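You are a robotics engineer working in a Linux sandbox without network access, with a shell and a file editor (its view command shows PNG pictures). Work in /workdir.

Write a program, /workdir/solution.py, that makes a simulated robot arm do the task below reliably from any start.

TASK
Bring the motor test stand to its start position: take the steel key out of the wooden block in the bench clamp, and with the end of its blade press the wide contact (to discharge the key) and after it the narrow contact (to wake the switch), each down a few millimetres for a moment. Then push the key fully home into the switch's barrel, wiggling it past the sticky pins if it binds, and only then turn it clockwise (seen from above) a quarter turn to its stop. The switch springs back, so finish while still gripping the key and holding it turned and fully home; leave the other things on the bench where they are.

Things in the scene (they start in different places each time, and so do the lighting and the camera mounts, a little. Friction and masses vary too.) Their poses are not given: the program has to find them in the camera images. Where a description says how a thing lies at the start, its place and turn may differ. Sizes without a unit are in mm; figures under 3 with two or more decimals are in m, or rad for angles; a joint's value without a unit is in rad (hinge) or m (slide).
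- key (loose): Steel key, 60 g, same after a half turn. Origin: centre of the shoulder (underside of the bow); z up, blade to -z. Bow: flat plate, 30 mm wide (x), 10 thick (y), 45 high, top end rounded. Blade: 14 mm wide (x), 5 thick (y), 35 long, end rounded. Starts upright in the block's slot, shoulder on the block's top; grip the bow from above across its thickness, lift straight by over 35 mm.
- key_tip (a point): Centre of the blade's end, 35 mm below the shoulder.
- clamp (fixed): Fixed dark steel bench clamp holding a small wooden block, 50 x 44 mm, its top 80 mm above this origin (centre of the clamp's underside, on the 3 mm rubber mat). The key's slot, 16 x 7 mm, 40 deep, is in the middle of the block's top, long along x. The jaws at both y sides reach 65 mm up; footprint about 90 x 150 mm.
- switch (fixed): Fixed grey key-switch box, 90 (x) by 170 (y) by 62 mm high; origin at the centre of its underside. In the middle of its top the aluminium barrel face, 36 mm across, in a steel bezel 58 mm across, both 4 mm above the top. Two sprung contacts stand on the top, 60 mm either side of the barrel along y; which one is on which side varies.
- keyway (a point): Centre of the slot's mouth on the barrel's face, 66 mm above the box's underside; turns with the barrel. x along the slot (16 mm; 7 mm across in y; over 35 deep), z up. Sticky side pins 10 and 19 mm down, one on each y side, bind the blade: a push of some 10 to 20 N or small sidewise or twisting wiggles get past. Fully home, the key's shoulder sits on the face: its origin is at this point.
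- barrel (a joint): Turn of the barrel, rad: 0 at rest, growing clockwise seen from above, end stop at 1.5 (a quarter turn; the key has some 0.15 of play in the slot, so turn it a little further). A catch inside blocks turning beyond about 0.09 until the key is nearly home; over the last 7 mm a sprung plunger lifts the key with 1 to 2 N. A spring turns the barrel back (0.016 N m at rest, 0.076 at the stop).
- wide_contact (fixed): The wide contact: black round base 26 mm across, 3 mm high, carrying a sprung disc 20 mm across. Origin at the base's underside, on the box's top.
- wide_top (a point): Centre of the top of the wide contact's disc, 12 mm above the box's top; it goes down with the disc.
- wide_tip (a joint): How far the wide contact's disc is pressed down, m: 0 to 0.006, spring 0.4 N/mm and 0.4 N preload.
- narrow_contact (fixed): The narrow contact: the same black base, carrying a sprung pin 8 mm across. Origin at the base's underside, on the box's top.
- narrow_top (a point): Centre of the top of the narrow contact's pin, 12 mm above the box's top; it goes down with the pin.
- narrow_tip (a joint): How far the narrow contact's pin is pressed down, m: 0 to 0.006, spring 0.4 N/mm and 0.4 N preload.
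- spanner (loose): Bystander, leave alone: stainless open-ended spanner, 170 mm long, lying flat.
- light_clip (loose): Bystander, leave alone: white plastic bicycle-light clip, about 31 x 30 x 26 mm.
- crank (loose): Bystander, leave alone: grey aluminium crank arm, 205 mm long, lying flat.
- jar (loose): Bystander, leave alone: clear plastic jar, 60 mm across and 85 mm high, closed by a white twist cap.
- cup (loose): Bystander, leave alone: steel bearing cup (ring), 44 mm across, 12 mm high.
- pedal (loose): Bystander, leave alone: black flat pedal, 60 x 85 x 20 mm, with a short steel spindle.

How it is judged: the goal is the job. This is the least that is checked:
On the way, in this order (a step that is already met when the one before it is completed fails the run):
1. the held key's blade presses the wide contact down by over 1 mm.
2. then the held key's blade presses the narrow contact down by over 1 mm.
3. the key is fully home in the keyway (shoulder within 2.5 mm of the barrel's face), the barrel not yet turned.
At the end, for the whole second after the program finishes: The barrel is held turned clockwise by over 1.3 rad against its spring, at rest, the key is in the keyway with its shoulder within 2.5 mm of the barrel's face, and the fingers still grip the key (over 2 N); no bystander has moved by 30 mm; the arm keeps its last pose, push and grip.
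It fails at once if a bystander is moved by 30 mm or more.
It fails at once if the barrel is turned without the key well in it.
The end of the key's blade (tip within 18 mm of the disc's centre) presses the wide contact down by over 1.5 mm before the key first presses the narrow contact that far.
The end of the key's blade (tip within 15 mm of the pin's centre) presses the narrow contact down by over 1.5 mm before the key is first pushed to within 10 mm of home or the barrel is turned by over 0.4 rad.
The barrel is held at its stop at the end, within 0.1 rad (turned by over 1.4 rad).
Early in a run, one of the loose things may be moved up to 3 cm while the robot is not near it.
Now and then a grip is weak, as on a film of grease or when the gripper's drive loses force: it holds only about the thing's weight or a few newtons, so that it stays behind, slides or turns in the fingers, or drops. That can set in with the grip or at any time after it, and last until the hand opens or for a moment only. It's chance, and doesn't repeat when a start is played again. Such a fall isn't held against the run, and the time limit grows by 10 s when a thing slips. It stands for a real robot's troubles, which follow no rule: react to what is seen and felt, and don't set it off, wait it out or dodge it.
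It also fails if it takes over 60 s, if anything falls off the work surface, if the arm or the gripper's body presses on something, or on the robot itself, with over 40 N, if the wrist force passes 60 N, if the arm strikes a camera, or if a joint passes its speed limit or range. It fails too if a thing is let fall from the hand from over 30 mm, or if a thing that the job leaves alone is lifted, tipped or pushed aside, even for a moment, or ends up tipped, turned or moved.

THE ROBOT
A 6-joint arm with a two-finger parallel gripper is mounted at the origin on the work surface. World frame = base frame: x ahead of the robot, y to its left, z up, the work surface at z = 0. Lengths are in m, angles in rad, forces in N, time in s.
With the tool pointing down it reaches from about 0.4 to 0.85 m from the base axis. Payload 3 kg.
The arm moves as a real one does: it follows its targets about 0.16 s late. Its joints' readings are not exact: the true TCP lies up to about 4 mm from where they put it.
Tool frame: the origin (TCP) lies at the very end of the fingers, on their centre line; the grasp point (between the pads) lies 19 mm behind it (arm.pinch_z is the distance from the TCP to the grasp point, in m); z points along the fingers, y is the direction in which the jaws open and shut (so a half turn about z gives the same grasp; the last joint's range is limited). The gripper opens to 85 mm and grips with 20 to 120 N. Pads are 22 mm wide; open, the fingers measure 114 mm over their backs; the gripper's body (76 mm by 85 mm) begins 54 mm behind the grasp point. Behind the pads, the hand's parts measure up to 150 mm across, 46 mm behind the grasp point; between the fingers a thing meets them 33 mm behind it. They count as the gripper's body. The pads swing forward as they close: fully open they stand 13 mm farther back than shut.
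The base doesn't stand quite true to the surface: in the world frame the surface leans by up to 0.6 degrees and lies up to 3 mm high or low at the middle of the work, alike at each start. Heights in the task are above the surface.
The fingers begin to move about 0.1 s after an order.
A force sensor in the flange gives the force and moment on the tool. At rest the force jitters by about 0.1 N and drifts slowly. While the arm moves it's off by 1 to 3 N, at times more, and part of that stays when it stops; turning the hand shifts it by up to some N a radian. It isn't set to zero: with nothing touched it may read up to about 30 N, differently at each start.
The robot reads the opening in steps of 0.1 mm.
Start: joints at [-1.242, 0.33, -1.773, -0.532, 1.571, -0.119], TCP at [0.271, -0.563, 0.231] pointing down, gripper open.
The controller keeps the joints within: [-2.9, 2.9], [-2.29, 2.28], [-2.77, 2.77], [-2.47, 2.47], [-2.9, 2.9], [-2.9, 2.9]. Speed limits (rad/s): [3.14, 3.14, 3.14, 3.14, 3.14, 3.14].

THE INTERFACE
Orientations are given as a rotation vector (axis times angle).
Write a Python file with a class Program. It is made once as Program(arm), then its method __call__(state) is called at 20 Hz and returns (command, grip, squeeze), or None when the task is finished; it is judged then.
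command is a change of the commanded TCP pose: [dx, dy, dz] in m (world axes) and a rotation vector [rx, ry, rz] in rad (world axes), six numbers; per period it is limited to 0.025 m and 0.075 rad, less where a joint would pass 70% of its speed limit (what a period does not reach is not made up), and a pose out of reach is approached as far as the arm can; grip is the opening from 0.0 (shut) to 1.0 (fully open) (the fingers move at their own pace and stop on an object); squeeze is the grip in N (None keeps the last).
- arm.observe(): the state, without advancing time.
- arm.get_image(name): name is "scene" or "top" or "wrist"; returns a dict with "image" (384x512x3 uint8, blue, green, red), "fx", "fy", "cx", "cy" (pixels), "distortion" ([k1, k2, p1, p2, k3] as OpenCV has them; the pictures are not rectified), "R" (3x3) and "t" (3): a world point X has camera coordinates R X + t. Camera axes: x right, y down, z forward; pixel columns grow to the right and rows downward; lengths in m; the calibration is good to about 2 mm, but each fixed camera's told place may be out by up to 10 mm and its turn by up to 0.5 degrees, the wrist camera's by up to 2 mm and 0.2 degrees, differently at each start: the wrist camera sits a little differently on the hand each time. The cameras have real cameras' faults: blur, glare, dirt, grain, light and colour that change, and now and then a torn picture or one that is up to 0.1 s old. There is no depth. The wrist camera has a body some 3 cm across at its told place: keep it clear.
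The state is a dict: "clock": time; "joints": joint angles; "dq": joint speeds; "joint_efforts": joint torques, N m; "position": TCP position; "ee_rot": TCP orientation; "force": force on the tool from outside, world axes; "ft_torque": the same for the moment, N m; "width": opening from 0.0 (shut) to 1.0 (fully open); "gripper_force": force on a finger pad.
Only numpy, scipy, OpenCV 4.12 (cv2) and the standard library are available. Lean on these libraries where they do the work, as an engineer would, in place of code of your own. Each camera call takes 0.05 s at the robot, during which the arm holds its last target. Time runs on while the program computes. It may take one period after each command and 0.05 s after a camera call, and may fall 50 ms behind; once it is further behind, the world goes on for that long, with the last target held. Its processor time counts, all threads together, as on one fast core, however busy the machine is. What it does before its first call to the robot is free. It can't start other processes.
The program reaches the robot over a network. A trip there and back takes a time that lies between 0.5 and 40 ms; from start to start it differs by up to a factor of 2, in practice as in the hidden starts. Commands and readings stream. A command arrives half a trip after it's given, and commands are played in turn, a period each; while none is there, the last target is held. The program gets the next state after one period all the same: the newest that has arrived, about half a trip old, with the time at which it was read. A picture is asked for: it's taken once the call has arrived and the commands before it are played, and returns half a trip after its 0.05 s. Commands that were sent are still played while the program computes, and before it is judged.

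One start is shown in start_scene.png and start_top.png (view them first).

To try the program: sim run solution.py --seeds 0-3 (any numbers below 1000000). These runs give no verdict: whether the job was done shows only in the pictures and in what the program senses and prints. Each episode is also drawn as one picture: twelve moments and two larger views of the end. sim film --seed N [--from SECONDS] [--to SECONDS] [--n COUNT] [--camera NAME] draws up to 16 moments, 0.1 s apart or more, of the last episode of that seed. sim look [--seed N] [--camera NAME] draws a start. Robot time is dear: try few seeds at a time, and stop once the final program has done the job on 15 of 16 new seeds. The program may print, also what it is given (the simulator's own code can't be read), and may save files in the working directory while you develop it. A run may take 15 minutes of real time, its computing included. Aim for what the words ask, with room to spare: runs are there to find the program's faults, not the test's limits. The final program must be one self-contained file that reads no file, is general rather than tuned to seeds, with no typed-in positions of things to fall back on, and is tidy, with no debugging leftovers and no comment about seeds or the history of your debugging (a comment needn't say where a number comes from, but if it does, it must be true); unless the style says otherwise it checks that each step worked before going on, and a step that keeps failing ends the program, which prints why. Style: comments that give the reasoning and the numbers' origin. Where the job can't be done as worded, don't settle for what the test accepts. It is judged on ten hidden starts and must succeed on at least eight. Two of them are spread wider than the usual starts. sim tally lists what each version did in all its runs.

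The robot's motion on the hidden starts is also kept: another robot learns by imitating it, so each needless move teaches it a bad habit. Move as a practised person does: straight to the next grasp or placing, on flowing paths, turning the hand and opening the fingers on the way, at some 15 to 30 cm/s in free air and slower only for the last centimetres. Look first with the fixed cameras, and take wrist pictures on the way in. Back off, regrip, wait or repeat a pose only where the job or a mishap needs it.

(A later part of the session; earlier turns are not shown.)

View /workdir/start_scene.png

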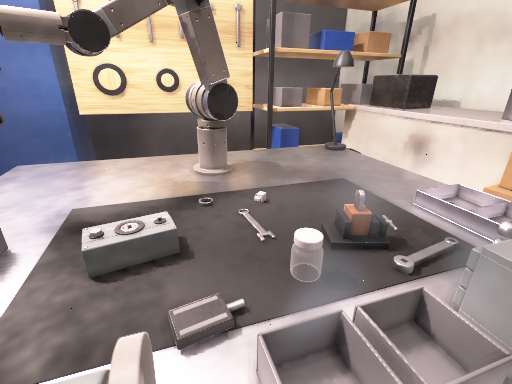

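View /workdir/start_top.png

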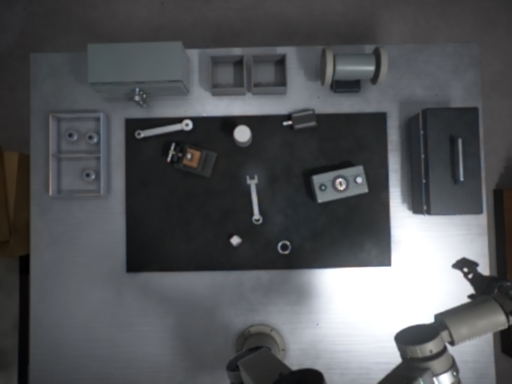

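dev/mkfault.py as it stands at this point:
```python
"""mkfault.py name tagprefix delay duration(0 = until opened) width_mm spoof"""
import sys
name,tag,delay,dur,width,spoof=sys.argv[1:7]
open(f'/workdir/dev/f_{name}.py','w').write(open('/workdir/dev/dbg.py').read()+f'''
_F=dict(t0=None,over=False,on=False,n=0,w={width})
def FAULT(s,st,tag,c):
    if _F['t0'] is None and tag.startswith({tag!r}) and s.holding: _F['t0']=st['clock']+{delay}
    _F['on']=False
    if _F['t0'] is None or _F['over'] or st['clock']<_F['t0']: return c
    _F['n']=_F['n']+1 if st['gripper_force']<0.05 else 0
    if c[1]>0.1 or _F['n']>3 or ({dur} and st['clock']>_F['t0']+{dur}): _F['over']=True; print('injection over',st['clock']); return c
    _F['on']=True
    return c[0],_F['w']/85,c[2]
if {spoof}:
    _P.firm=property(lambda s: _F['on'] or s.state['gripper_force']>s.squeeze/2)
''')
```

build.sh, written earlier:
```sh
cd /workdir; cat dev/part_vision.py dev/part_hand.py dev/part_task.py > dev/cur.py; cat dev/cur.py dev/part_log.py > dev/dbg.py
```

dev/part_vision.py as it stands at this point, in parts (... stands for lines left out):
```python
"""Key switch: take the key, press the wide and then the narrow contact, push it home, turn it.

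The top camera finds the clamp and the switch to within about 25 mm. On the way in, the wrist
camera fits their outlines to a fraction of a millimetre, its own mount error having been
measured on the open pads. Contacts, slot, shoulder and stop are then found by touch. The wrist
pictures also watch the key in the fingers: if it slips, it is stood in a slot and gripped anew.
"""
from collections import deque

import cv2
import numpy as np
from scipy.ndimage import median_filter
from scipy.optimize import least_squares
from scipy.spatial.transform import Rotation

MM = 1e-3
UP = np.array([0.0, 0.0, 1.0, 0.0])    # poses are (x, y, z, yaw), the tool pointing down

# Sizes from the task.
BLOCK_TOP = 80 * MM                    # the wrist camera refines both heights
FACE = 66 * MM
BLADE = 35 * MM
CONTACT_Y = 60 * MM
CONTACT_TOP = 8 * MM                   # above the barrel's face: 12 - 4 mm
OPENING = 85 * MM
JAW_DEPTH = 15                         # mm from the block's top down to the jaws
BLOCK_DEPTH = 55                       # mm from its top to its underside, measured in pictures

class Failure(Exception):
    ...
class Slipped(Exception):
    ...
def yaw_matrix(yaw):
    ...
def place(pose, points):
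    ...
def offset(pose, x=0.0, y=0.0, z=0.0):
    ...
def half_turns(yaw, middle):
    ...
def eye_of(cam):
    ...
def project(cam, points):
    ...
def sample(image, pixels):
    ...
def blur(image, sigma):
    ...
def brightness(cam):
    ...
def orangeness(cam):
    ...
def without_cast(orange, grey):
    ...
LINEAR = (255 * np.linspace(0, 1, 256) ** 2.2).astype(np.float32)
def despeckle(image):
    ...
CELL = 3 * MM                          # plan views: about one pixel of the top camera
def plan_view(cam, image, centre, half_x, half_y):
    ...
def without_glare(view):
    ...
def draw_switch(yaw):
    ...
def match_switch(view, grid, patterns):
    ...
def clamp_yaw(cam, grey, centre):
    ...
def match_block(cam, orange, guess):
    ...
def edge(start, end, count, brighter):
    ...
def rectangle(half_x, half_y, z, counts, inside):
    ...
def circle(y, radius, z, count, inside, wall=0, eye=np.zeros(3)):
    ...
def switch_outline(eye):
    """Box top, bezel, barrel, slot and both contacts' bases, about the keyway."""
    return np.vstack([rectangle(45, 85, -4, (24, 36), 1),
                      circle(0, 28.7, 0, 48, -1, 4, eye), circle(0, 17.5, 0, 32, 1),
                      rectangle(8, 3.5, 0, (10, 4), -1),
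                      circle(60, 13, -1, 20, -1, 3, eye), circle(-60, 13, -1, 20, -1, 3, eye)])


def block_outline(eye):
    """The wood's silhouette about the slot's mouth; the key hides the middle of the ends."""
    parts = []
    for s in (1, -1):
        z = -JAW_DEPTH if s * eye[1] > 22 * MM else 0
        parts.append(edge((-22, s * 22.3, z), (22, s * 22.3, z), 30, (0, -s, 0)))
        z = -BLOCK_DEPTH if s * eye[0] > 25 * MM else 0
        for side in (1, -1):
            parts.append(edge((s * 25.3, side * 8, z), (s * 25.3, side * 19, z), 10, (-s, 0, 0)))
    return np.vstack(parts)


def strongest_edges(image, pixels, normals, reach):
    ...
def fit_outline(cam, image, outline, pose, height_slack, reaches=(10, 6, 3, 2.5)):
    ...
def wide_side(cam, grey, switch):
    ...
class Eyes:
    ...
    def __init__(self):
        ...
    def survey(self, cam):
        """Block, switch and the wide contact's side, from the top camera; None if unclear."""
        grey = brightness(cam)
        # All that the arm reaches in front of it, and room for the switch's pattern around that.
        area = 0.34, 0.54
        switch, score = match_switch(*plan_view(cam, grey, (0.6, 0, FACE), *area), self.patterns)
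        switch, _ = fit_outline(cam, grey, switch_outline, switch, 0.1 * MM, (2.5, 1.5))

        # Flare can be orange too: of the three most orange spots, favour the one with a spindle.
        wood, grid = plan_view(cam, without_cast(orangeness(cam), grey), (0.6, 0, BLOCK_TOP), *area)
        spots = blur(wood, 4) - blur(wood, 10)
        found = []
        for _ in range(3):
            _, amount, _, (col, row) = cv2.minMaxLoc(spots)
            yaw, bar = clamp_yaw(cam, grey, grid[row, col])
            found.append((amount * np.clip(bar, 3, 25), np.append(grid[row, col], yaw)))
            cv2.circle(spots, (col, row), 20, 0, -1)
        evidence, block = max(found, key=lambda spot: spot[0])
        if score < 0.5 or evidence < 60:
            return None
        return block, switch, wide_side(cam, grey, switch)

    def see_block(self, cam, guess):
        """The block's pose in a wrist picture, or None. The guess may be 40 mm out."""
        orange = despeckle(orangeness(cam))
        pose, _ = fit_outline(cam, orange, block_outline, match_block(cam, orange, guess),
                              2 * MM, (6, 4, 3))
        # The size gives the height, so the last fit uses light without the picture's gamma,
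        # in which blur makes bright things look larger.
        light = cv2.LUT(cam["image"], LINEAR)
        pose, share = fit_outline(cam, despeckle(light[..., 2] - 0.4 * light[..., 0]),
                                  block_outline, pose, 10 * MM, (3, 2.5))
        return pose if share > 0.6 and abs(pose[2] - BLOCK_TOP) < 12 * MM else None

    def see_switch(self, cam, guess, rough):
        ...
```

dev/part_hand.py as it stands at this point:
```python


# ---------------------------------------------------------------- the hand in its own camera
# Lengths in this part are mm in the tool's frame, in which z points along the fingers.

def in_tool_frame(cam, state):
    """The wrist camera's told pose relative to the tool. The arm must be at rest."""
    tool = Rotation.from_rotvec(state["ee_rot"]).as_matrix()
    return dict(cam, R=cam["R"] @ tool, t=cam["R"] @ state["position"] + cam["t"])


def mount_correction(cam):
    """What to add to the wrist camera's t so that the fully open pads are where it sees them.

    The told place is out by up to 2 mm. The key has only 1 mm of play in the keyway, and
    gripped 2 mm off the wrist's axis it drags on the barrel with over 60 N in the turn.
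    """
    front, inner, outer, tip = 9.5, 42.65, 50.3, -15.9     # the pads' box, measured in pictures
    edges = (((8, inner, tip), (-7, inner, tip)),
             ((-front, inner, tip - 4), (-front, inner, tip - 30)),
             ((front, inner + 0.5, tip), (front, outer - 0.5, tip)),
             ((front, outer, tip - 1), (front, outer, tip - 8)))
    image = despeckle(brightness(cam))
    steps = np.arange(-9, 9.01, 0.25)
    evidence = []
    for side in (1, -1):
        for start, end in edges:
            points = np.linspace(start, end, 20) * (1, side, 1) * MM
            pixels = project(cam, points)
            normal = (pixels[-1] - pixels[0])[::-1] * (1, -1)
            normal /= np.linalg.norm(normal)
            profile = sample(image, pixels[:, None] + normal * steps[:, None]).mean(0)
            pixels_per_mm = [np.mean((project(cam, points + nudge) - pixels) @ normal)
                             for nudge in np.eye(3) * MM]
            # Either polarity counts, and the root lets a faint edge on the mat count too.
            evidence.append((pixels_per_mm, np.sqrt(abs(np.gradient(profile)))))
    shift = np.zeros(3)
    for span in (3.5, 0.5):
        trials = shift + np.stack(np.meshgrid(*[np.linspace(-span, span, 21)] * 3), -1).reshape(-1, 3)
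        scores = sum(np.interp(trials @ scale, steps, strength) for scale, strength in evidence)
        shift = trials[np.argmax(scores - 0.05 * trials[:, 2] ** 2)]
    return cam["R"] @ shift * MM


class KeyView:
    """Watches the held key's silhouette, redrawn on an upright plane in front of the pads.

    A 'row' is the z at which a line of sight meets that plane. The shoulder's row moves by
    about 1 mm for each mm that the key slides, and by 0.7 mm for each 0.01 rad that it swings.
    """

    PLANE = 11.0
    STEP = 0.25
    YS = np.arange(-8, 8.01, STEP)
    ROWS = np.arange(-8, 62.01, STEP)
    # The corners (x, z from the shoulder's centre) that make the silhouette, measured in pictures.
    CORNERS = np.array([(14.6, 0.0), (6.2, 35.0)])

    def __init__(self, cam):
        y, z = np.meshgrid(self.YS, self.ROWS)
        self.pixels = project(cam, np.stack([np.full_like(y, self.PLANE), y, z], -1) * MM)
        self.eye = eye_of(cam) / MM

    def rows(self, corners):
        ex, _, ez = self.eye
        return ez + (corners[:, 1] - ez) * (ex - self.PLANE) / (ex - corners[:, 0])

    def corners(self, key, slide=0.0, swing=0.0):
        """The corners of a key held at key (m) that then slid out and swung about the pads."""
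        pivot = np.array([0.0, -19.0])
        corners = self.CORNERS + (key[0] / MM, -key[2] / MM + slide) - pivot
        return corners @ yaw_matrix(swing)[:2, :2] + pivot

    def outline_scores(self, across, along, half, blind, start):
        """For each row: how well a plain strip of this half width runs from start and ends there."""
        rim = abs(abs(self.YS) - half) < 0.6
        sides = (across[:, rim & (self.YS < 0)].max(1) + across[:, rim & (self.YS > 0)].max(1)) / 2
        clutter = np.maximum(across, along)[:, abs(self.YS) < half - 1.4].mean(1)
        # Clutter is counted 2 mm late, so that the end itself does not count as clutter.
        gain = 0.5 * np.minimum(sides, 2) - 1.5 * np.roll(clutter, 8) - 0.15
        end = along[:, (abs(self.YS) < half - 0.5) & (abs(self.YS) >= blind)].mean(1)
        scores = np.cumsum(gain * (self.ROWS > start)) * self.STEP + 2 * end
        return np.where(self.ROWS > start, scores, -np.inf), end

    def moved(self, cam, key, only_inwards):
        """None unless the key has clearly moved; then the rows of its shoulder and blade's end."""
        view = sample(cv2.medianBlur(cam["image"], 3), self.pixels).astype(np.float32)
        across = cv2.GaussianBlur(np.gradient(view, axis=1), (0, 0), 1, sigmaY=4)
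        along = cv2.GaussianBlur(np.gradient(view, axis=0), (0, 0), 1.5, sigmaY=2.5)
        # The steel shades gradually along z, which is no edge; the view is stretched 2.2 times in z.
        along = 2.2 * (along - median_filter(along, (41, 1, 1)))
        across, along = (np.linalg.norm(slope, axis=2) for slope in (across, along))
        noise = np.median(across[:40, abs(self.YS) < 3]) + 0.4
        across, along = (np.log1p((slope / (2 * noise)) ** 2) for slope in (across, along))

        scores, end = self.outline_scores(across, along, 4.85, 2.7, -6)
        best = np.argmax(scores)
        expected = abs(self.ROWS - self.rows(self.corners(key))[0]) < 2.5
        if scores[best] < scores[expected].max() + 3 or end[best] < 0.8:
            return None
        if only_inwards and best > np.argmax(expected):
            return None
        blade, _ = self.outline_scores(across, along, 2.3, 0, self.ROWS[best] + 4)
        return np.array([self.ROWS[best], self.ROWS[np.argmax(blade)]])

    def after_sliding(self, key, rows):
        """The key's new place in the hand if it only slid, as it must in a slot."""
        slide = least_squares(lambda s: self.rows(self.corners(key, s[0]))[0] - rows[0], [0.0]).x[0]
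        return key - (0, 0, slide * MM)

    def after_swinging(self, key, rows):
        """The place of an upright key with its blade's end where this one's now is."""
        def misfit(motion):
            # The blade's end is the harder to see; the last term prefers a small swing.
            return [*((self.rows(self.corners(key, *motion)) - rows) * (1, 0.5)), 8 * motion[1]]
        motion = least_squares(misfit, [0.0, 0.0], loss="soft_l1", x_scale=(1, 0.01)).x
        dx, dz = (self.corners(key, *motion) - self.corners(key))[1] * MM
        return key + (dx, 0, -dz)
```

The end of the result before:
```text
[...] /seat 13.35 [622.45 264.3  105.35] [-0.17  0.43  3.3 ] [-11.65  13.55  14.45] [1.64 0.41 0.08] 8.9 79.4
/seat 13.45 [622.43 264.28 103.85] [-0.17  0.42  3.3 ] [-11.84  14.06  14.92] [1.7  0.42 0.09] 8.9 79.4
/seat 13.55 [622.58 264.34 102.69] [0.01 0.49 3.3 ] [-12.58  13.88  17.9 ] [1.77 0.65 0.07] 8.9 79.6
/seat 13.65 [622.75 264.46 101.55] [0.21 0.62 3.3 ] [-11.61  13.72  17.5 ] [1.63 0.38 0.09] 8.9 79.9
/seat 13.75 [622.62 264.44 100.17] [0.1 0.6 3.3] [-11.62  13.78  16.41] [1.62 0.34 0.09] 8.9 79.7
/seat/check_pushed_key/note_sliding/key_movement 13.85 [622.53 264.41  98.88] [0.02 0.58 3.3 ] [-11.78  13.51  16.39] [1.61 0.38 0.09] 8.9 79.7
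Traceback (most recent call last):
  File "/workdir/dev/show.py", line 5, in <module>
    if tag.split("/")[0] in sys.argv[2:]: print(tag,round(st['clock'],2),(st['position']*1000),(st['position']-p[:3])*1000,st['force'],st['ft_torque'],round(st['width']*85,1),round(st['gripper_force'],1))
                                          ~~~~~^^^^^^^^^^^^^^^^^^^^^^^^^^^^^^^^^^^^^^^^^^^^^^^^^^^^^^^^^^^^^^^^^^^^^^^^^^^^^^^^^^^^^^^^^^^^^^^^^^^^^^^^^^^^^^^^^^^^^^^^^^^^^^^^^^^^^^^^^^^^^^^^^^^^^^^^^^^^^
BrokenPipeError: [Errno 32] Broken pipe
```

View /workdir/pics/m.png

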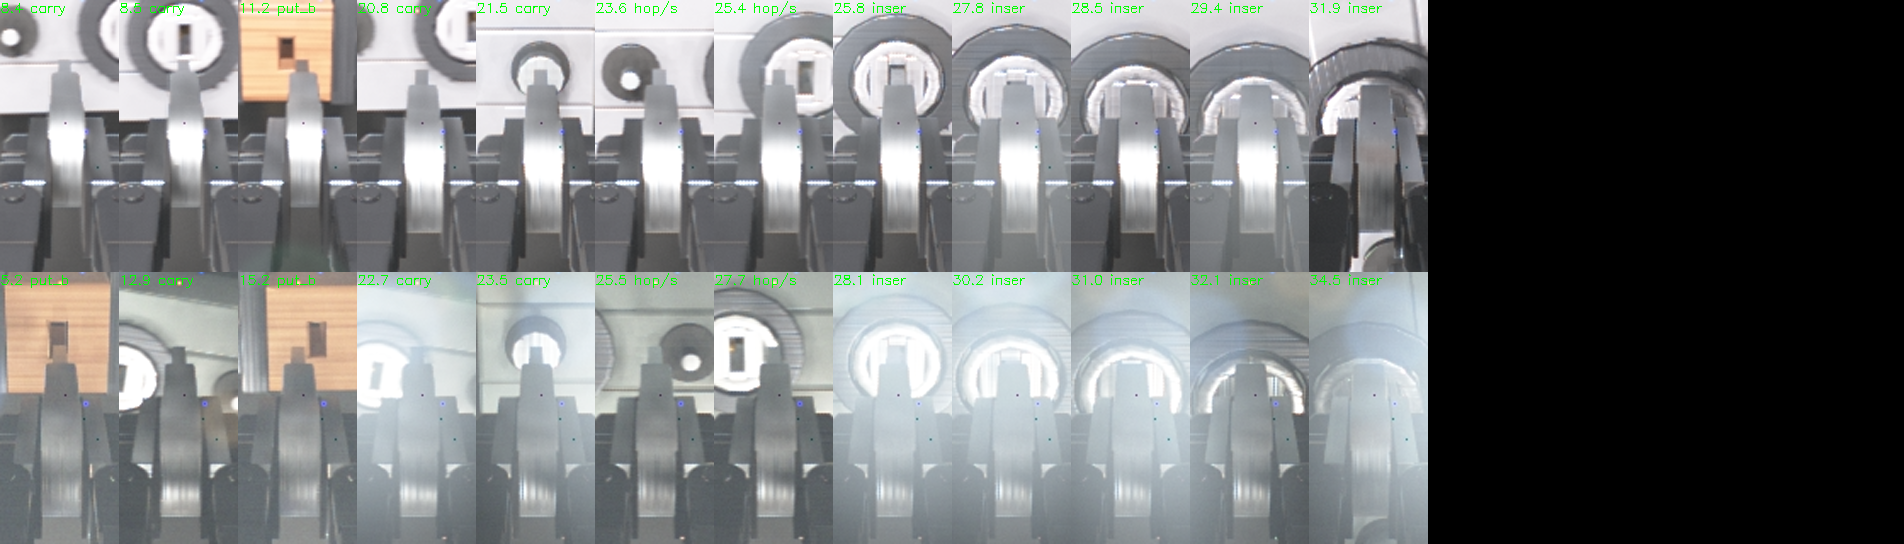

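```bash
cd /workdir; python3 - <<'E'
def edit(p,pairs):
    s=open(p).read()
    for a,b in pairs:
        assert s.count(a)==1,(a,s.count(a)); s=s.replace(a,b)
    open(p,'w').write(s)
edit('dev/part_vision.py',[
('''pictures also watch the key in the fingers: if it slips, it is stood in a slot and gripped anew.
''','''pictures also watch the key in the fingers: a small slide is allowed for, and after a real slip
the key is stood in a slot and gripped anew.
'''),
('''BLOCK_TOP = 80 * MM                    # the wrist camera refines both heights
FACE = 66 * MM
''','''BLOCK_TOP = 80 * MM                    # the wrist camera refines this height
FACE = 66 * MM                         # and this one, of the barrel's face
'''),
('''    """Box top, bezel, barrel, slot and both contacts' bases, about the keyway."""
''','''    """Box top, bezel, barrel, slot and both contacts' bases, in mm about the keyway.

    The task's sizes, with the bezel's and barrel's radii trimmed to what the pictures show.
    """
'''),
('''    """The wood's silhouette about the slot's mouth; the key hides the middle of the ends."""
''','''    """The wood's silhouette in mm about the slot's mouth; the key hides the middle of the ends.

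    The task's 50 x 44 mm, and 0.3 mm all round by which the colour bleeds in the pictures.
    """
'''),
('''        if score < 0.5 or evidence < 60:
''','''        # Both limits lie below what true sightings score; they catch a spoilt picture.
        if score < 0.5 or evidence < 60:
'''),
('''        return pose if share > 0.6 and''','''        # Trust a fit if most of the outline lies on edges and the height is plausible.
        return pose if share > 0.6 and'''),
])
edit('dev/part_hand.py',[
('''    The told place is out by up to 2 mm. The key has only 1 mm of play in the keyway, and
    gripped 2 mm off the wrist's axis it drags on the barrel with over 60 N in the turn.
''','''    The told place is out by up to 2 mm. The key has only 1 mm of play in the keyway, and
    if it is gripped off the wrist's axis, the stiff arm drags it on the barrel in the turn.
'''),
])
E
sh dev/build.sh; sed -n '/^# -* the task/,$p' dev/cur.py; awk 'length>100{print FILENAME": "FNR": "length}' dev/cur.py; python3 -m pyflakes dev/cur.py 2>&1 | head; wc -l dev/cur.py
```

```text
# ---------------------------------------------------------------- the task

GRIP_HEIGHT = 11 * MM                  # TCP above the shoulder: the pads then cover the bow
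CARRY_HEIGHT = 115 * MM                # of the blade's end: 30 mm over the jar, the tallest thing
READY = 40 * MM / OPENING              # 15 mm clear of the bow on each side
EASED = 22 * MM / OPENING              # lets go, yet keeps a key in the keyway from toppling
SQUEEZE = 80.0
LIGHT_SQUEEZE = 24.0                   # enough to push with, yet a leaning key can straighten
SURE = 1.2 * MM                        # how well the key's height in the hand is known,
UNSURE = 5 * MM                        # and how well after the grip has been loose

# Measured on the robot.
START_SAG = np.array([0.0, -0.27, 0.6]) * MM   # the first reading lies this short of the target
CONTACT_TRAVEL = 3 * MM                # a contact comes to a firm stop here, at about 1.6 N
STOP_ANGLE = 1.68                      # hand's turn at the stop: 1.5, 0.15 of play, the pads' give
# The elbow sticks when it reverses, and the hand then strays 2 to 4 mm along the radius.
# A brief radial lead of this size breaks it loose in time.
ELBOW_LEAD = 3 * MM
ELBOW_LAG = 0.4 * MM                   # what is left of that, outwards, at the end of a descent
# The arm answers about 0.25 s after a command and is some 16 N/mm stiff. So near contact the
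# target is kept a fixed lead below the hand: each mm gives 4 mm/s, and at most about 16 N.
TOUCH_LEAD = 1.3 * MM
ENTRY_LEAD = 2.0 * MM
PUSH_LEAD = 3.3 * MM
HOME_LEAD = 1.0 * MM

# Places to try, in mm along and across a slot, if the blade lands beside it; it has 1 mm of play.
SEARCH = ((0, 0), (0, 1.2), (0, -1.2), (2, 0), (-2, 0), (4, 0), (-4, 0))


class Program:
    """Each step is a generator that yields one command per period."""

    def __init__(self, arm):
        self.arm = arm
        self.eyes = Eyes()
        self.grip, self.squeeze = 1.0, SQUEEZE
        self.holding = False
        self.key = np.zeros(3)             # the shoulder's centre from the TCP: along, across, up
        self.doubt = SURE
        self.forces = deque(maxlen=6)
        self.job = self.run()

    def __call__(self, state):
        self.state, self.now = state, state["clock"]
        self.forces.append(state["force"])
        try:
            return next(self.job), self.grip, self.squeeze
        except StopIteration:
            print(f"Done at {self.now:.1f} s: the key is home and held at the barrel's stop.")
        except Failure as reason:
            print(f"Stopped at {self.now:.1f} s: {reason}.")
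        return None

    def run(self):
        self.path = Path(np.append(self.position + START_SAG, self.yaw))
        cam = in_tool_frame(self.arm.get_image("wrist"), self.state)
        self.mount = mount_correction(cam)
        self.key_view = KeyView(dict(cam, t=cam["t"] + self.mount))
        yield from self.survey()
        yield from self.reach_key()
        # The places still to visit, as y on the switch: wide contact, narrow contact, keyway.
        places = [self.wide * CONTACT_Y, -self.wide * CONTACT_Y, 0.0]
        for _ in range(4):
            try:
                yield from self.take_key()
                yield from self.carry(places[0])
                while len(places) > 1:
                    yield from self.press(places[0])
                    places.pop(0)
                    yield from self.hop(places[0])
                yield from self.insert_and_turn()
                return
            except Slipped as mishap:
                print(f"{self.now:.1f} s: {mishap}; gripping it anew in the block.")
                yield from self.put_back()
        raise Failure("the key keeps slipping")

    # ------------------------------------------------------------ sensing and waiting

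    @property
    def position(self):
        return self.state["position"]

    @property
    def yaw(self):
        x_axis = Rotation.from_rotvec(self.state["ee_rot"]).apply((1, 0, 0))
        return np.arctan2(x_axis[1], x_axis[0])

    @property
    def gripping(self):
        return 6 * MM < self.state["width"] * OPENING < 14 * MM     # the bow is 10 mm thick

    @property
    def firm(self):
        return self.state["gripper_force"] > self.squeeze / 2

    def distance(self, pose):
        return np.linalg.norm(self.position[:2] - pose[:2])

    def resting_force(self):
        """The sensor's zero shifts with every move, so it is taken just before each contact."""
        return np.median(self.forces, 0)

    def tick(self, ahead=0.0):
        yield self.path.command(self.now + PERIOD + ahead)
        if not self.holding:
            return
        if self.firm:
            self.last_firm = self.now
        else:
            self.doubt = UNSURE
        if not self.gripping:
            raise Slipped("the key left the fingers")
        if self.now > self.last_firm + 0.5:
            raise Slipped("the gripper lost its force")

    def until(self, done, patience, what=None):
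        """Go on until done(). If that takes too long: fail, or without a 'what' just return."""
        deadline = self.now + patience
        while not done():
            if self.now > deadline:
                if what:
                    raise Failure(f"the arm did not {what}")
                return
            yield from self.tick()

    def until_time(self, time):
        while self.now < time:
            yield from self.tick()

    def until_below(self, z):
        yield from self.until(lambda: self.position[2] < z, 4, "come down")

    def picture(self):
        # The target stands still for about two periods, so send one of them in advance.
        yield from self.tick(PERIOD)
        cam = self.arm.get_image("wrist")
        self.state = self.arm.observe()
        self.now = self.state["clock"]
        return dict(cam, t=cam["t"] + self.mount)

    def survey(self):
        for _ in range(4):
            found = self.eyes.survey(self.arm.get_image("top"))
            self.now = self.arm.observe()["clock"]
            if found:
                break
            yield from self.until_time(self.now + 0.3)
        else:
            raise Failure("the top camera does not show both the clamp and the switch")
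        self.block, self.switch, side = found
        # The last joint reads about (bearing - 0.13 - yaw) and may not pass 2.9. Of the two ways
        # to face the keyway, take the one that leaves room for the turn.
        bearing = np.arctan2(self.switch[1], self.switch[0])
        yaw = half_turns(self.switch[3], bearing - 0.13 + STOP_ANGLE - 2.7 + np.pi / 2)
        self.wide = side * round(np.cos(yaw - self.switch[3]))
        self.switch[3] = yaw
        self.block[3] = half_turns(self.block[3], np.clip((yaw + self.yaw) / 2, -0.3, 0.3))

    def spot_block(self):
        """Update the block's pose from a wrist picture; returns by how much it changed."""
        for _ in range(10):
            pose = self.eyes.see_block((yield from self.picture()), self.block)
            if pose is not None:
                change, self.block = pose - self.block, pose
                return change
            yield from self.until_time(self.now + 0.1)
        raise Failure("the wrist camera does not show the key's block")

    def spot_switch(self, rough=False):
        """Likewise for the switch. The same picture shows whether the key is still in place."""
        for _ in range(10):
            cam = yield from self.picture()
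            pose = self.eyes.see_switch(cam, self.switch, rough)
            if pose is not None:
                change, self.switch = pose - self.switch, pose
                rows = yield from self.key_movement(cam)
                if rows is not None:
                    self.follow_key(self.key_view.after_swinging(self.key, rows))
                return change
            rough = True
            yield from self.until_time(self.now + 0.1)
        raise Failure("the wrist camera does not show the switch")

    def steady(self, spot):
        """Look until a sighting agrees with the one before: a picture may be stale or torn."""
        for _ in range(4):
            if np.linalg.norm((yield from spot())[:3]) < 3.5 * MM:
                return
        raise Failure("the wrist pictures do not agree with each other")

    def key_movement(self, cam=None, pushed=False):
        """The key's silhouette rows if two pictures show that it has moved, else None.

        A key that is being pushed on can only have moved into the hand.
        """
        for _ in range(2):
            rows = self.key_view.moved(cam or (yield from self.picture()), self.key, pushed)
            if rows is None:
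                return None
            cam = None
        return rows

    def follow_key(self, key):
        """Note the key's new place. It will do if upright, with over half the bow in the pads."""
        self.key, self.doubt = key, UNSURE
        if abs(key[0]) > 2.5 * MM or not -21 * MM < key[2] < -5 * MM:
            raise Slipped("the key moved in the fingers")
        print(f"{self.now:.1f} s: the key slid a little in the fingers; allowing for that.")

    # ------------------------------------------------------------ moving

    def across(self, pose, start=None, least=0.15):
        """Add a level stroke to a pose's x, y and yaw; returns the time at which it ends."""
        change = (pose - self.path.goal) * (1, 1, 0, 1)
        cruising = max(np.linalg.norm(change[:2]) / CRUISE, abs(change[3]) / TURN_RATE)
        duration = max(cruising + min(RAMP, np.sqrt(cruising)), least)
        return self.path.add(change, start or self.now, duration)

    def to_height(self, z, duration, start=None):
        return self.path.add(UP * (z - self.path.goal[2]), start or self.now, duration)

    def creep_down(self, lead):
        self.path.goal[2] = min(self.path.goal[2], self.position[2] - lead)

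    def give_way(self, force, sideways, least_push, most_push):
        """Yield to what the force exceeds these bounds by; slowly, as the arm answers late."""
        allowed = np.clip(force, (-sideways, -sideways, least_push), (sideways, sideways, most_push))
        self.path.goal[:3] += np.clip((force - allowed) * 0.008, -0.2, 0.2) * MM

    def tool_for(self, thing, y=0.0, z=0.0, x=0.0):
        """The tool's pose that puts the blade's end at (x, y, z) in a thing's frame."""
        return offset(thing, x - self.key[0], y - self.key[1], z + BLADE - self.key[2])

    def depth_in(self, slot):
        return self.tool_for(slot)[2] - self.position[2]

    # ------------------------------------------------------------ the steps

    def reach_key(self):
        """One sweep to the key, corrected by wrist pictures on the way in."""
        self.grip = READY
        end = self.across(self.block)
        self.to_height(self.block[2] + 80 * MM, end - self.now)
        yield from self.until(lambda: self.distance(self.block) < 0.1, 8, "reach the clamp")
        change = yield from self.spot_block()
        self.switch[:2] += change[:2]      # the top camera's error is much the same there
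        end = self.across(self.block, least=max(0.45, end - self.now))
        self.to_height(self.block[2] + GRIP_HEIGHT, 1.05, end - 0.35)
        yield from self.until(lambda: self.distance(self.block) < 25 * MM, 3, "reach the clamp")
        yield from self.spot_block()
        self.across(self.block - outward(self.block, ELBOW_LAG), least=0.3)
        yield from self.until_below(self.block[2] + 60 * MM)
        yield from self.steady(self.spot_block)
        self.across(self.block - outward(self.block, ELBOW_LAG), least=0.25)
        self.to_height(self.block[2] + GRIP_HEIGHT, 0.25)

    def close_on_key(self, slot, shoulder_z, squeeze=SQUEEZE):
        """Shut the fingers as the hand arrives at a key that stands in a slot."""
        yield from self.until(lambda: abs(self.position[2] - self.path.goal[2]) < 3 * MM, 4,
                              "reach the key")
        yield from self.until(lambda: self.distance(slot) < 2 * MM, 0.8)
        self.grip, self.squeeze = 0.0, squeeze
        yield from self.until(lambda: self.firm, 1.2)
        if not self.gripping:
            raise Failure("the fingers did not find the key upright in the slot")
        self.holding, self.last_firm = True, self.now
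        # The fingers centre the key across its thickness.
        along = ((slot[:3] - self.position) @ yaw_matrix(slot[3]))[0]
        self.key, self.doubt = np.array([along, 0.0, shoulder_z - self.position[2]]), SURE

    def take_key(self):
        yield from self.close_on_key(self.block, self.block[2])
        start = self.now
        self.to_height(CARRY_HEIGHT + BLADE - self.key[2], 0.9)
        self.path.add(outward(self.block, ELBOW_LEAD), start + 0.07, 0.15)
        self.path.add(outward(self.block, -ELBOW_LEAD), start + 0.4, 0.35)
        # By then the target has risen 55 mm, so the 35 mm blade is out before the hand swerves.
        yield from self.until_time(start + 0.55)
        if not self.firm:
            raise Slipped("the gripper lost its force in the lift")

    def carry(self, y):
        """Sweep over to a place on the switch and start down to it."""
        end = self.across(self.tool_for(self.switch, y))
        yield from self.until(lambda: self.distance(self.switch) < 0.12
                              and self.distance(self.path.goal) < 0.11, 8, "reach the switch")
        yield from self.spot_switch(rough=True)
        end = self.across(self.tool_for(self.switch, y), least=max(0.4, end - self.now))
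        self.to_height(self.tool_for(self.switch, z=CONTACT_TOP + 2 * MM)[2], 0.8, end - 0.4)
        yield from self.until_below(self.tool_for(self.switch, z=CONTACT_TOP + 24 * MM)[2])
        yield from self.steady(self.spot_switch)
        self.across(self.tool_for(self.switch, y), least=0.3)

    def press(self, y):
        """Press a contact to its stop. The spring alone is too soft to tell from the noise."""
        stop = self.tool_for(self.switch, z=CONTACT_TOP - CONTACT_TRAVEL)[2]
        self.to_height(stop + self.doubt - 0.7 * MM, 0.3)
        yield from self.until_below(self.path.goal[2] + 3.5 * MM)
        rest, deadline = self.resting_force(), self.now + 5
        # Well above the expected stop, ask for more than the moving sensor's error can fake.
        while (self.state["force"] - rest)[2] < (4 if self.position[2] < stop + 1.5 * MM else 8):
            if self.position[2] < stop - 4.5 * MM:
                self.key[2] += stop - self.position[2]
                raise Slipped("the key gave way on the contact")
            if self.now > deadline:
                raise Failure("the arm did not press the contact")
            self.creep_down(TOUCH_LEAD)
            yield from self.tick()
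        self.path.halt()
        miss = self.position[2] - stop
        # Touch and sight are each good to about 0.5 mm; a larger miss is the key's own sliding.
        self.key[2] -= miss - np.clip(miss / 2, -0.5 * MM, 0.5 * MM)
        self.doubt = SURE

    def hop(self, y):
        """Arc from a pressed contact to the next place. The arm's lag gives the press its moment."""
        start = self.now
        self.to_height(self.tool_for(self.switch, z=CONTACT_TOP + 9 * MM)[2], 0.4)
        end = self.across(self.tool_for(self.switch, y), start + 0.25)
        landing = (CONTACT_TOP if y else 0.0) + 2.5 * MM
        self.to_height(self.tool_for(self.switch, z=landing)[2], 0.5, end - 0.3)
        self.path.add(outward(self.switch, ELBOW_LEAD), start + 0.1, 0.3)
        self.path.add(outward(self.switch, -ELBOW_LEAD), end - 0.2, 0.4)
        yield from self.until(lambda: self.distance(self.path.goal) < 30 * MM, 3, "cross over")
        yield from self.steady(self.spot_switch)
        self.across(self.tool_for(self.switch, y), least=0.2)

    def enter(self, slot, spot=None):
        """Feel the blade 4 mm into a slot; slot() is its latest pose, which spot() refreshes."""
        for x, y in np.array(SEARCH) * MM:
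            self.to_height(self.tool_for(slot(), z=2.5 * MM)[2], 0.3)
            yield from self.until_below(self.tool_for(slot(), z=7 * MM)[2])
            if spot:
                yield from self.steady(spot)
                self.to_height(self.tool_for(slot(), z=2.5 * MM)[2], 0.3)
            self.across(self.tool_for(slot(), y, x=x) - outward(slot(), ELBOW_LAG / 2))
            yield from self.until(lambda: self.distance(self.path.goal) < 0.7 * MM, 1.2)
            self.rest, deadline = self.resting_force(), self.now + 4
            while (self.state["force"] - self.rest)[2] < 5 and self.now < deadline:
                if self.depth_in(slot()) > 4 * MM:
                    return
                self.creep_down(ENTRY_LEAD)
                yield from self.tick()
            self.path.halt()
            yield from self.until_time(self.to_height(self.tool_for(slot(), z=5 * MM)[2], 0.3) + 0.3)
        raise Failure("the blade does not enter the slot")

    def insert_and_turn(self):
        for attempt in range(6):
            try:
                if attempt == 0:
                    yield from self.enter(lambda: self.switch, self.spot_switch)
                yield from self.seat()
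                yield from self.turn()
                return
            except Slipped as mishap:
                self.holding = False
                self.path.halt()
                if self.gripping:
                    yield from self.note_sliding()
                if self.depth_in(self.switch) < 7 * MM or self.distance(self.switch) > 4 * MM:
                    raise                  # the key would not stand in the keyway by itself
                print(f"{self.now:.1f} s: {mishap}; gripping it anew in the keyway.")
                yield from self.regrip()
        raise Failure("the key cannot be held home and turned")

    def note_sliding(self, pushed=False):
        """Whether the key, standing in the keyway, has slid in the fingers; if so, note how far."""
        rows = yield from self.key_movement(pushed=pushed)
        if rows is not None:
            self.key = self.key_view.after_sliding(self.key, rows)
        return rows is not None

    def check_pushed_key(self):
        if (yield from self.note_sliding(pushed=True)):
            raise Slipped("the key slid up in the fingers")

    def seat(self):
        """Push the key past the pins until its shoulder sits on the barrel's face."""
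        home = self.tool_for(self.switch, z=-BLADE)[2]
        # The turn is free of side loads if the wrist's axis is the barrel's, so let the slot's
        # play take up the key's offset in the hand. The last push deflects the wrist outwards.
        centred = offset(self.path.goal, np.clip(self.key[0], -0.7 * MM, 0.7 * MM))
        self.across(centred - outward(self.switch, ELBOW_LAG / 2), least=1.0)
        looks = [d for d in (14 * MM, 24 * MM) if d > self.depth_in(self.switch)]  # past each pin
        track, deadline = deque(maxlen=8), self.now + 6
        while True:
            above = self.position[2] - home
            force = self.state["force"] - self.rest
            track.append(self.position[2])
            stalled = len(track) == track.maxlen and track[0] - track[-1] < 0.6 * MM
            # The last pin is met 16 mm from home. Past it, the plunger and the pins' friction
            # make about 4 N, so twice that is the shoulder; if it comes early, it must be firmer.
            if (force[2] > 8 and above < 2 * MM) or (force[2] > 18 and stalled and above < 8 * MM):
                break
            if above < -self.doubt - 1.5 * MM or self.position[2] < self.switch[2] + 2.5 * MM:
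                self.key[2] -= above
                raise Slipped("the key gave way in the push")
            if self.now > deadline:
                raise Slipped("the key binds in the keyway")
            if stalled and force[2] > 8 and not self.path.strokes:
                self.wiggle()
            if force[2] < 25:
                self.creep_down(np.clip(above - self.doubt / 2, HOME_LEAD, PUSH_LEAD))
                if stalled:                # the joints' friction can swallow a small lead
                    self.path.goal[2] -= 0.1 * MM
            self.give_way(force, 10, -np.inf, 25)
            if looks and BLADE - above > looks[0]:
                looks.pop(0)
                yield from self.check_pushed_key()
            else:
                yield from self.tick()
        self.path.goal[2] = self.position[2] - 0.2 * MM
        self.key[2] -= above
        off_axis = self.distance(self.switch) > 1.5 * MM or np.linalg.norm(force[:2]) > 12
        if self.squeeze < SQUEEZE and off_axis:
            raise Slipped("the key straightened away from the wrist's axis")
        self.squeeze = SQUEEZE
        yield from self.check_pushed_key()

    def wiggle(self):
        """A twist each way, well within the 0.15 rad of play, so that the barrel stays put."""
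        for i, twist in enumerate((0.06, -0.12, 0.06)):
            self.path.add(np.array([0, 0, 0, twist]), self.now + 0.2 * i, 0.25)

    def turn(self):
        """Turn clockwise until the torque shows the stop."""
        start, rest = self.path.goal[3], self.state["ft_torque"][2]
        share, before_stop, deadline = 0.0, rest, self.now + 8
        while True:
            turned, torque = start - self.yaw, self.state["ft_torque"][2]
            force = self.state["force"] - self.rest
            # The torque's zero drifts by up to 0.6 N m a radian, the stop gives 6 N m a radian.
            if turned < 1.5:
                before_stop = torque
                if torque - rest > 0.6 + 0.7 * turned:
                    raise Slipped("the catch blocks the turn")
            elif torque - before_stop > (0.15 if turned > 1.62 else 0.6):
                break
            if self.depth_in(self.switch) > BLADE + 2.5 * MM:
                raise Slipped("the key gave way in the turn")
            if turned > 1.9 or self.now > deadline:
                raise Failure("the barrel's stop was not felt")
            # Slow down under a side load, to give the arm time to yield.
            share += PERIOD / 1.8 * np.clip((45 - np.linalg.norm(force)) / 20, 0, 1)
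            self.path.goal[3] = min(self.path.goal[3], start - STOP_ANGLE * progress(share, 0.28))
            if share >= 1:
                self.path.goal[3] = min(self.path.goal[3], self.yaw - 0.025)
            self.give_way(force, 20, 3, 20)
            yield from self.tick()
        self.path.goal[3] = self.yaw - 0.01
        yield from self.check_pushed_key()
        if not self.firm:
            raise Slipped("the gripper lost its force")

    # ------------------------------------------------------------ after a slip

    def let_go(self, opening):
        self.holding, self.grip = False, opening
        yield from self.until(lambda: self.state["width"] > 0.9 * opening, 2, "open its fingers")

    def regrip(self):
        """Take a fresh hold of the key where it stands in the keyway."""
        shoulder_z = max(self.position[2] + self.key[2], self.switch[2])
        if abs(self.path.goal[3] - self.switch[3]) > 0.1:
            # Let the spring down gently.
            yield from self.until_time(self.across(np.append(self.path.goal[:3], self.switch[3])) + 0.25)
        yield from self.let_go(EASED)
        self.across(self.switch)
        yield from self.until_time(self.to_height(shoulder_z + GRIP_HEIGHT, 0.3) + 0.4)
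        self.rest = self.resting_force()
        # While loose it may have sunk, been lifted by the plunger or, if not far in, leant over.
        shallow = shoulder_z > self.switch[2] + 8 * MM
        yield from self.close_on_key(self.switch, shoulder_z, LIGHT_SQUEEZE if shallow else SQUEEZE)
        self.doubt = UNSURE
        yield from self.note_sliding()

    def put_back(self):
        """Stand the key in the block again, open the hand and bring it to the grip."""
        self.holding = False
        self.path.halt()
        if self.gripping:
            yield from self.until_time(self.to_height(CARRY_HEIGHT + BLADE - self.key[2], 0.6) - 0.25)
            yield from self.until_time(self.across(self.tool_for(self.block)) - 0.1)
        if self.gripping:
            rows = yield from self.key_movement()
            if rows is not None:
                self.key = self.key_view.after_swinging(self.key, rows)
            self.across(self.tool_for(self.block), least=0.3)
            yield from self.until_time(self.to_height(self.tool_for(self.block, z=8 * MM)[2], 0.5))
            yield from self.enter(lambda: self.block)
            # A key that hangs askew straightens in the slot if the hand moves over the slot.
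            self.across(self.block, least=1.5)
            deadline = self.now + 4
            while (self.position[2] > self.block[2] + GRIP_HEIGHT and self.now < deadline
                   and np.linalg.norm(self.state["force"] - self.rest) < 12):
                self.creep_down(np.clip(BLADE - self.depth_in(self.block), TOUCH_LEAD, PUSH_LEAD))
                yield from self.tick()
            self.path.halt()
        elif self.distance(self.block) > 40 * MM:
            raise Failure("the key fell, and a lying key cannot be gripped as the job needs")
        yield from self.let_go(READY)
        end = self.across(self.block)
        drop = self.position[2] - self.block[2] - GRIP_HEIGHT
        yield from self.until_time(self.to_height(self.block[2] + GRIP_HEIGHT,
                                                  0.3 + abs(drop) / 0.12, max(end - 0.2, self.now)))
dev/cur.py: 388: 102
dev/cur.py: 424: 101
dev/cur.py: 439: 101
dev/cur.py: 749: 101
dev/cur.py: 838: 101
dev/cur.py: 867: 101
dev/cur.py: 989: 105
dev/cur.py: 1005: 102
1028 dev/cur.py
```

```bash
cd /workdir; python3 - <<'E'
def edit(p,pairs):
    s=open(p).read()
    for a,b in pairs:
        assert s.count(a)==1,(a,s.count(a)); s=s.replace(a,b)
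    open(p,'w').write(s)
edit('dev/part_task.py',[
('''SQUEEZE = 80.0
LIGHT_SQUEEZE = 24.0                   # enough''','''SQUEEZE = 80.0                         # N; holds the key against the 25 N allowed for the push
LIGHT_SQUEEZE = 24.0                   # enough'''),
('''# of the blade's end: 30 mm over the jar, the tallest thing''','''# of the blade's end: clear of the 85 mm jar'''),
('''        self.doubt = SURE
        self.forces''','''        self.doubt = SURE
        self.yaw = 0.0
        self.forces'''),
('''        self.state, self.now = state, state["clock"]
        self.forces.append''','''        self.read(state)
        self.forces.append'''),
('''    @property
    def yaw(self):
        x_axis = Rotation.from_rotvec(self.state["ee_rot"]).apply((1, 0, 0))
        return np.arctan2(x_axis[1], x_axis[0])

''',''),
('''    @property
    def position(self):''','''    def read(self, state):
        self.state, self.now = state, state["clock"]
        x_axis = Rotation.from_rotvec(state["ee_rot"]).apply((1, 0, 0))
        self.yaw = np.unwrap([self.yaw, np.arctan2(x_axis[1], x_axis[0])])[1]

    @property
    def position(self):'''),
('''        self.state = self.arm.observe()
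        self.now = self.state["clock"]
''','''        self.read(self.arm.observe())
'''),
('''            self.now = self.arm.observe()["clock"]
''','''            self.read(self.arm.observe())
'''),
('''    def tick(self, ahead=0.0):
''','''    def tick(self, ahead=0.0):
        """Send one period's command, then check the grip."""
'''),
('''        allowed = np.clip(force, (-sideways, -sideways, least_push), (sideways, sideways, most_push))
        self.path.goal[:3] += np.clip((force - allowed) * 0.008''','''        bounds = (-sideways, -sideways, least_push), (sideways, sideways, most_push)
        self.path.goal[:3] += np.clip((force - np.clip(force, *bounds)) * 0.008'''),
('''"""Arc from a pressed contact to the next place. The arm's lag gives the press its moment."""''','''"""Arc from a pressed contact to the next place; the arm's lag holds the press a moment."""'''),
('''            yield from self.until_time(self.to_height(self.tool_for(slot(), z=5 * MM)[2], 0.3) + 0.3)
''','''            end = self.to_height(self.tool_for(slot(), z=5 * MM)[2], 0.3)
            yield from self.until_time(end + 0.3)
'''),
('''    def insert_and_turn(self):
''','''    def insert_and_turn(self):
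        """Enter, seat and turn; a key that slips once it is in is gripped anew on the spot."""
'''),
('self.distance(self.switch) > 4 * MM','self.distance(self.switch) > 6 * MM'),
('''            yield from self.until_time(self.across(np.append(self.path.goal[:3], self.switch[3])) + 0.25)
''','''            end = self.across(np.append(self.path.goal[:3], self.switch[3]))
            yield from self.until_time(end + 0.25)
'''),
('''            yield from self.until_time(self.to_height(CARRY_HEIGHT + BLADE - self.key[2], 0.6) - 0.25)
''','''            end = self.to_height(CARRY_HEIGHT + BLADE - self.key[2], 0.6)
            yield from self.until_time(end - 0.25)
'''),
('the key fell, and a lying key cannot be gripped as the job needs','the key fell, and this program cannot stand a lying key up again'),
('''    def take_key(self):
''','''    def take_key(self):
        """Grip the key and lift it straight out of the block."""
'''),
('''        self.path.halt()
        miss = self.position[2] - stop''','''        self.path.halt()
        miss = self.position[2] - stop'''),
('''            if self.position[2] < stop - 4.5 * MM:
''','''            if self.position[2] < stop - 4.5 * MM:     # any lower, and it could be the base
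'''),
])
edit('dev/part_hand.py',[
('''        trials = shift + np.stack(np.meshgrid(*[np.linspace(-span, span, 21)] * 3), -1).reshape(-1, 3)
''','''        ticks = np.linspace(-span, span, 21)
        trials = shift + np.stack(np.meshgrid(ticks, ticks, ticks), -1).reshape(-1, 3)
'''),
('''        sides = (across[:, rim & (self.YS < 0)].max(1) + across[:, rim & (self.YS > 0)].max(1)) / 2
''','''        sides = (across[:, rim & (self.YS < 0)].max(1) + across[:, rim & (self.YS > 0)].max(1)) / 2
'''),
('''        # The steel shades gradually along z, which is no edge; the view is stretched 2.2 times in z.
''','''        # The steel's gradual shading along z is no edge; the view is stretched 2.2 times in z.
'''),
('''        scores, end = self.outline_scores(across, along, 4.85, 2.7, -6)
''','''        # The bow is a strip 10 mm thick, from the middle of which the 5 mm blade runs on.
        scores, end = self.outline_scores(across, along, 4.85, 2.7, -6)
'''),
])
E
sh dev/build.sh; awk 'length>100{print FNR": "$0}' dev/cur.py; python3 dev/mkfault.py b insert_and_turn/enter 0.9 0 9.95 0; sim run dev/f_b.py --seeds 25 | grep -v drawn; sim run dev/dbg.py --seeds 29-32 | grep -v drawn
```

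```text
425:         """For each row: how well a plain strip of this half width runs from start and ends there."""
seed 25: ran (26.91 s, 0.06 s of it while the program computed)
  peaks (forces smoothed over 0.04 s; joint_speed as a share of its limit): {'wrist_N': 25.34, 'joint_speed': 0.41}
  printed:
    /workdir/data/r_15693670.pkl
    11.9 s: the gripper lost its force; gripping it anew in the keyway.
    injection over 11.7917
    15.7 s: the gripper lost its force; gripping it anew in the keyway.
    19.2 s: the key slid up in the fingers; gripping it anew in the keyway.
    Done at 25.6 s: the key is home and held at the barrel's stop.
    reach_key@0.0:2N take_key@2.6:10N carry@4.1:3N press@6.3:2N hop@7.1:9N press@8.3:3N hop@9.2:10N enter@10.1:4N note_sliding@11.6:3N regrip@11.8:5N seat@13.1:7N note_sliding@15.5:3N regrip@15.6:5N seat@17.0:21N note_sliding@19.0:25N regrip@19.1:25N seat@20.4:9N turn@23.0:17N @25.5:17N
    key [-0.4534  0.     -8.5964] turned 1.712 F [-9.7 -4.5 15.1] TCP-keyway [-0.1 -0.2  8.6] q6 1.40 grip 83
1 run
seed 29: ran (19.31 s, 0.17 s of it while the program computed)
  peaks (forces smoothed over 0.04 s; joint_speed as a share of its limit): {'wrist_N': 14.77, 'joint_speed': 0.41}
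  printed:
    /workdir/data/r_5801843.pkl
    Done at 17.9 s: the key is home and held at the barrel's stop.
    reach_key@0.0:8N take_key@3.5:9N carry@5.0:4N press@6.9:2N hop@7.7:10N press@8.9:2N hop@10.1:9N enter@11.0:2N seat@12.7:9N turn@15.3:17N @17.9:17N
    key [  0.0321   0.     -11.3538] turned 1.726 F [ -1.  -10.3  12.6] TCP-keyway [ 0.1  0.  11.3] q6 1.94 grip 81
seed 30: ran (17.81 s, 0.07 s of it while the program computed)
  peaks (forces smoothed over 0.04 s; joint_speed as a share of its limit): {'wrist_N': 18.23, 'joint_speed': 0.41}
  printed:
    /workdir/data/r_12100620.pkl
    Done at 16.5 s: the key is home and held at the barrel's stop.
    reach_key@0.0:3N take_key@2.7:15N carry@4.2:7N press@6.4:3N hop@7.1:11N press@8.2:3N hop@9.1:9N enter@10.0:2N seat@11.6:11N turn@14.1:19N @16.4:17N
    key [ -0.2325   0.     -12.4508] turned 1.702 F [-7.2  0.5 14.2] TCP-keyway [ 0.   0.1 12.4] q6 2.17 grip 81
seed 31: ran (19.77 s)
  peaks (forces smoothed over 0.04 s; joint_speed as a share of its limit): {'wrist_N': 12.37, 'joint_speed': 0.41}
  printed:
    /workdir/data/r_6331332.pkl
    Done at 18.5 s: the key is home and held at the barrel's stop.
    reach_key@0.0:3N take_key@4.0:11N carry@5.4:3N press@7.6:2N hop@8.5:10N press@9.6:3N hop@10.8:11N enter@11.6:2N seat@13.1:10N turn@15.8:13N @18.4:11N
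    key [  0.0558   0.     -10.7352] turned 1.715 F [-1.1 -0.4 10.5] TCP-keyway [ 0.2  0.2 10.7] q6 1.58 grip 80
seed 32: ran (20.12 s, 0.06 s of it while the program computed)
  peaks (forces smoothed over 0.04 s; joint_speed as a share of its limit): {'wrist_N': 13.93, 'joint_speed': 0.41}
  printed:
    /workdir/data/r_5613685.pkl
    Done at 18.8 s: the key is home and held at the barrel's stop.
    reach_key@0.0:4N take_key@4.4:12N carry@5.8:4N press@8.1:2N hop@8.9:10N press@10.1:2N hop@10.9:10N enter@11.8:1N seat@13.5:10N turn@16.2:15N @18.7:15N
    key [ -0.026    0.     -11.5917] turned 1.706 F [-7.3 -1.2 13.6] TCP-keyway [-0.1 -0.5 11.6] q6 1.13 grip 81
4 run
```

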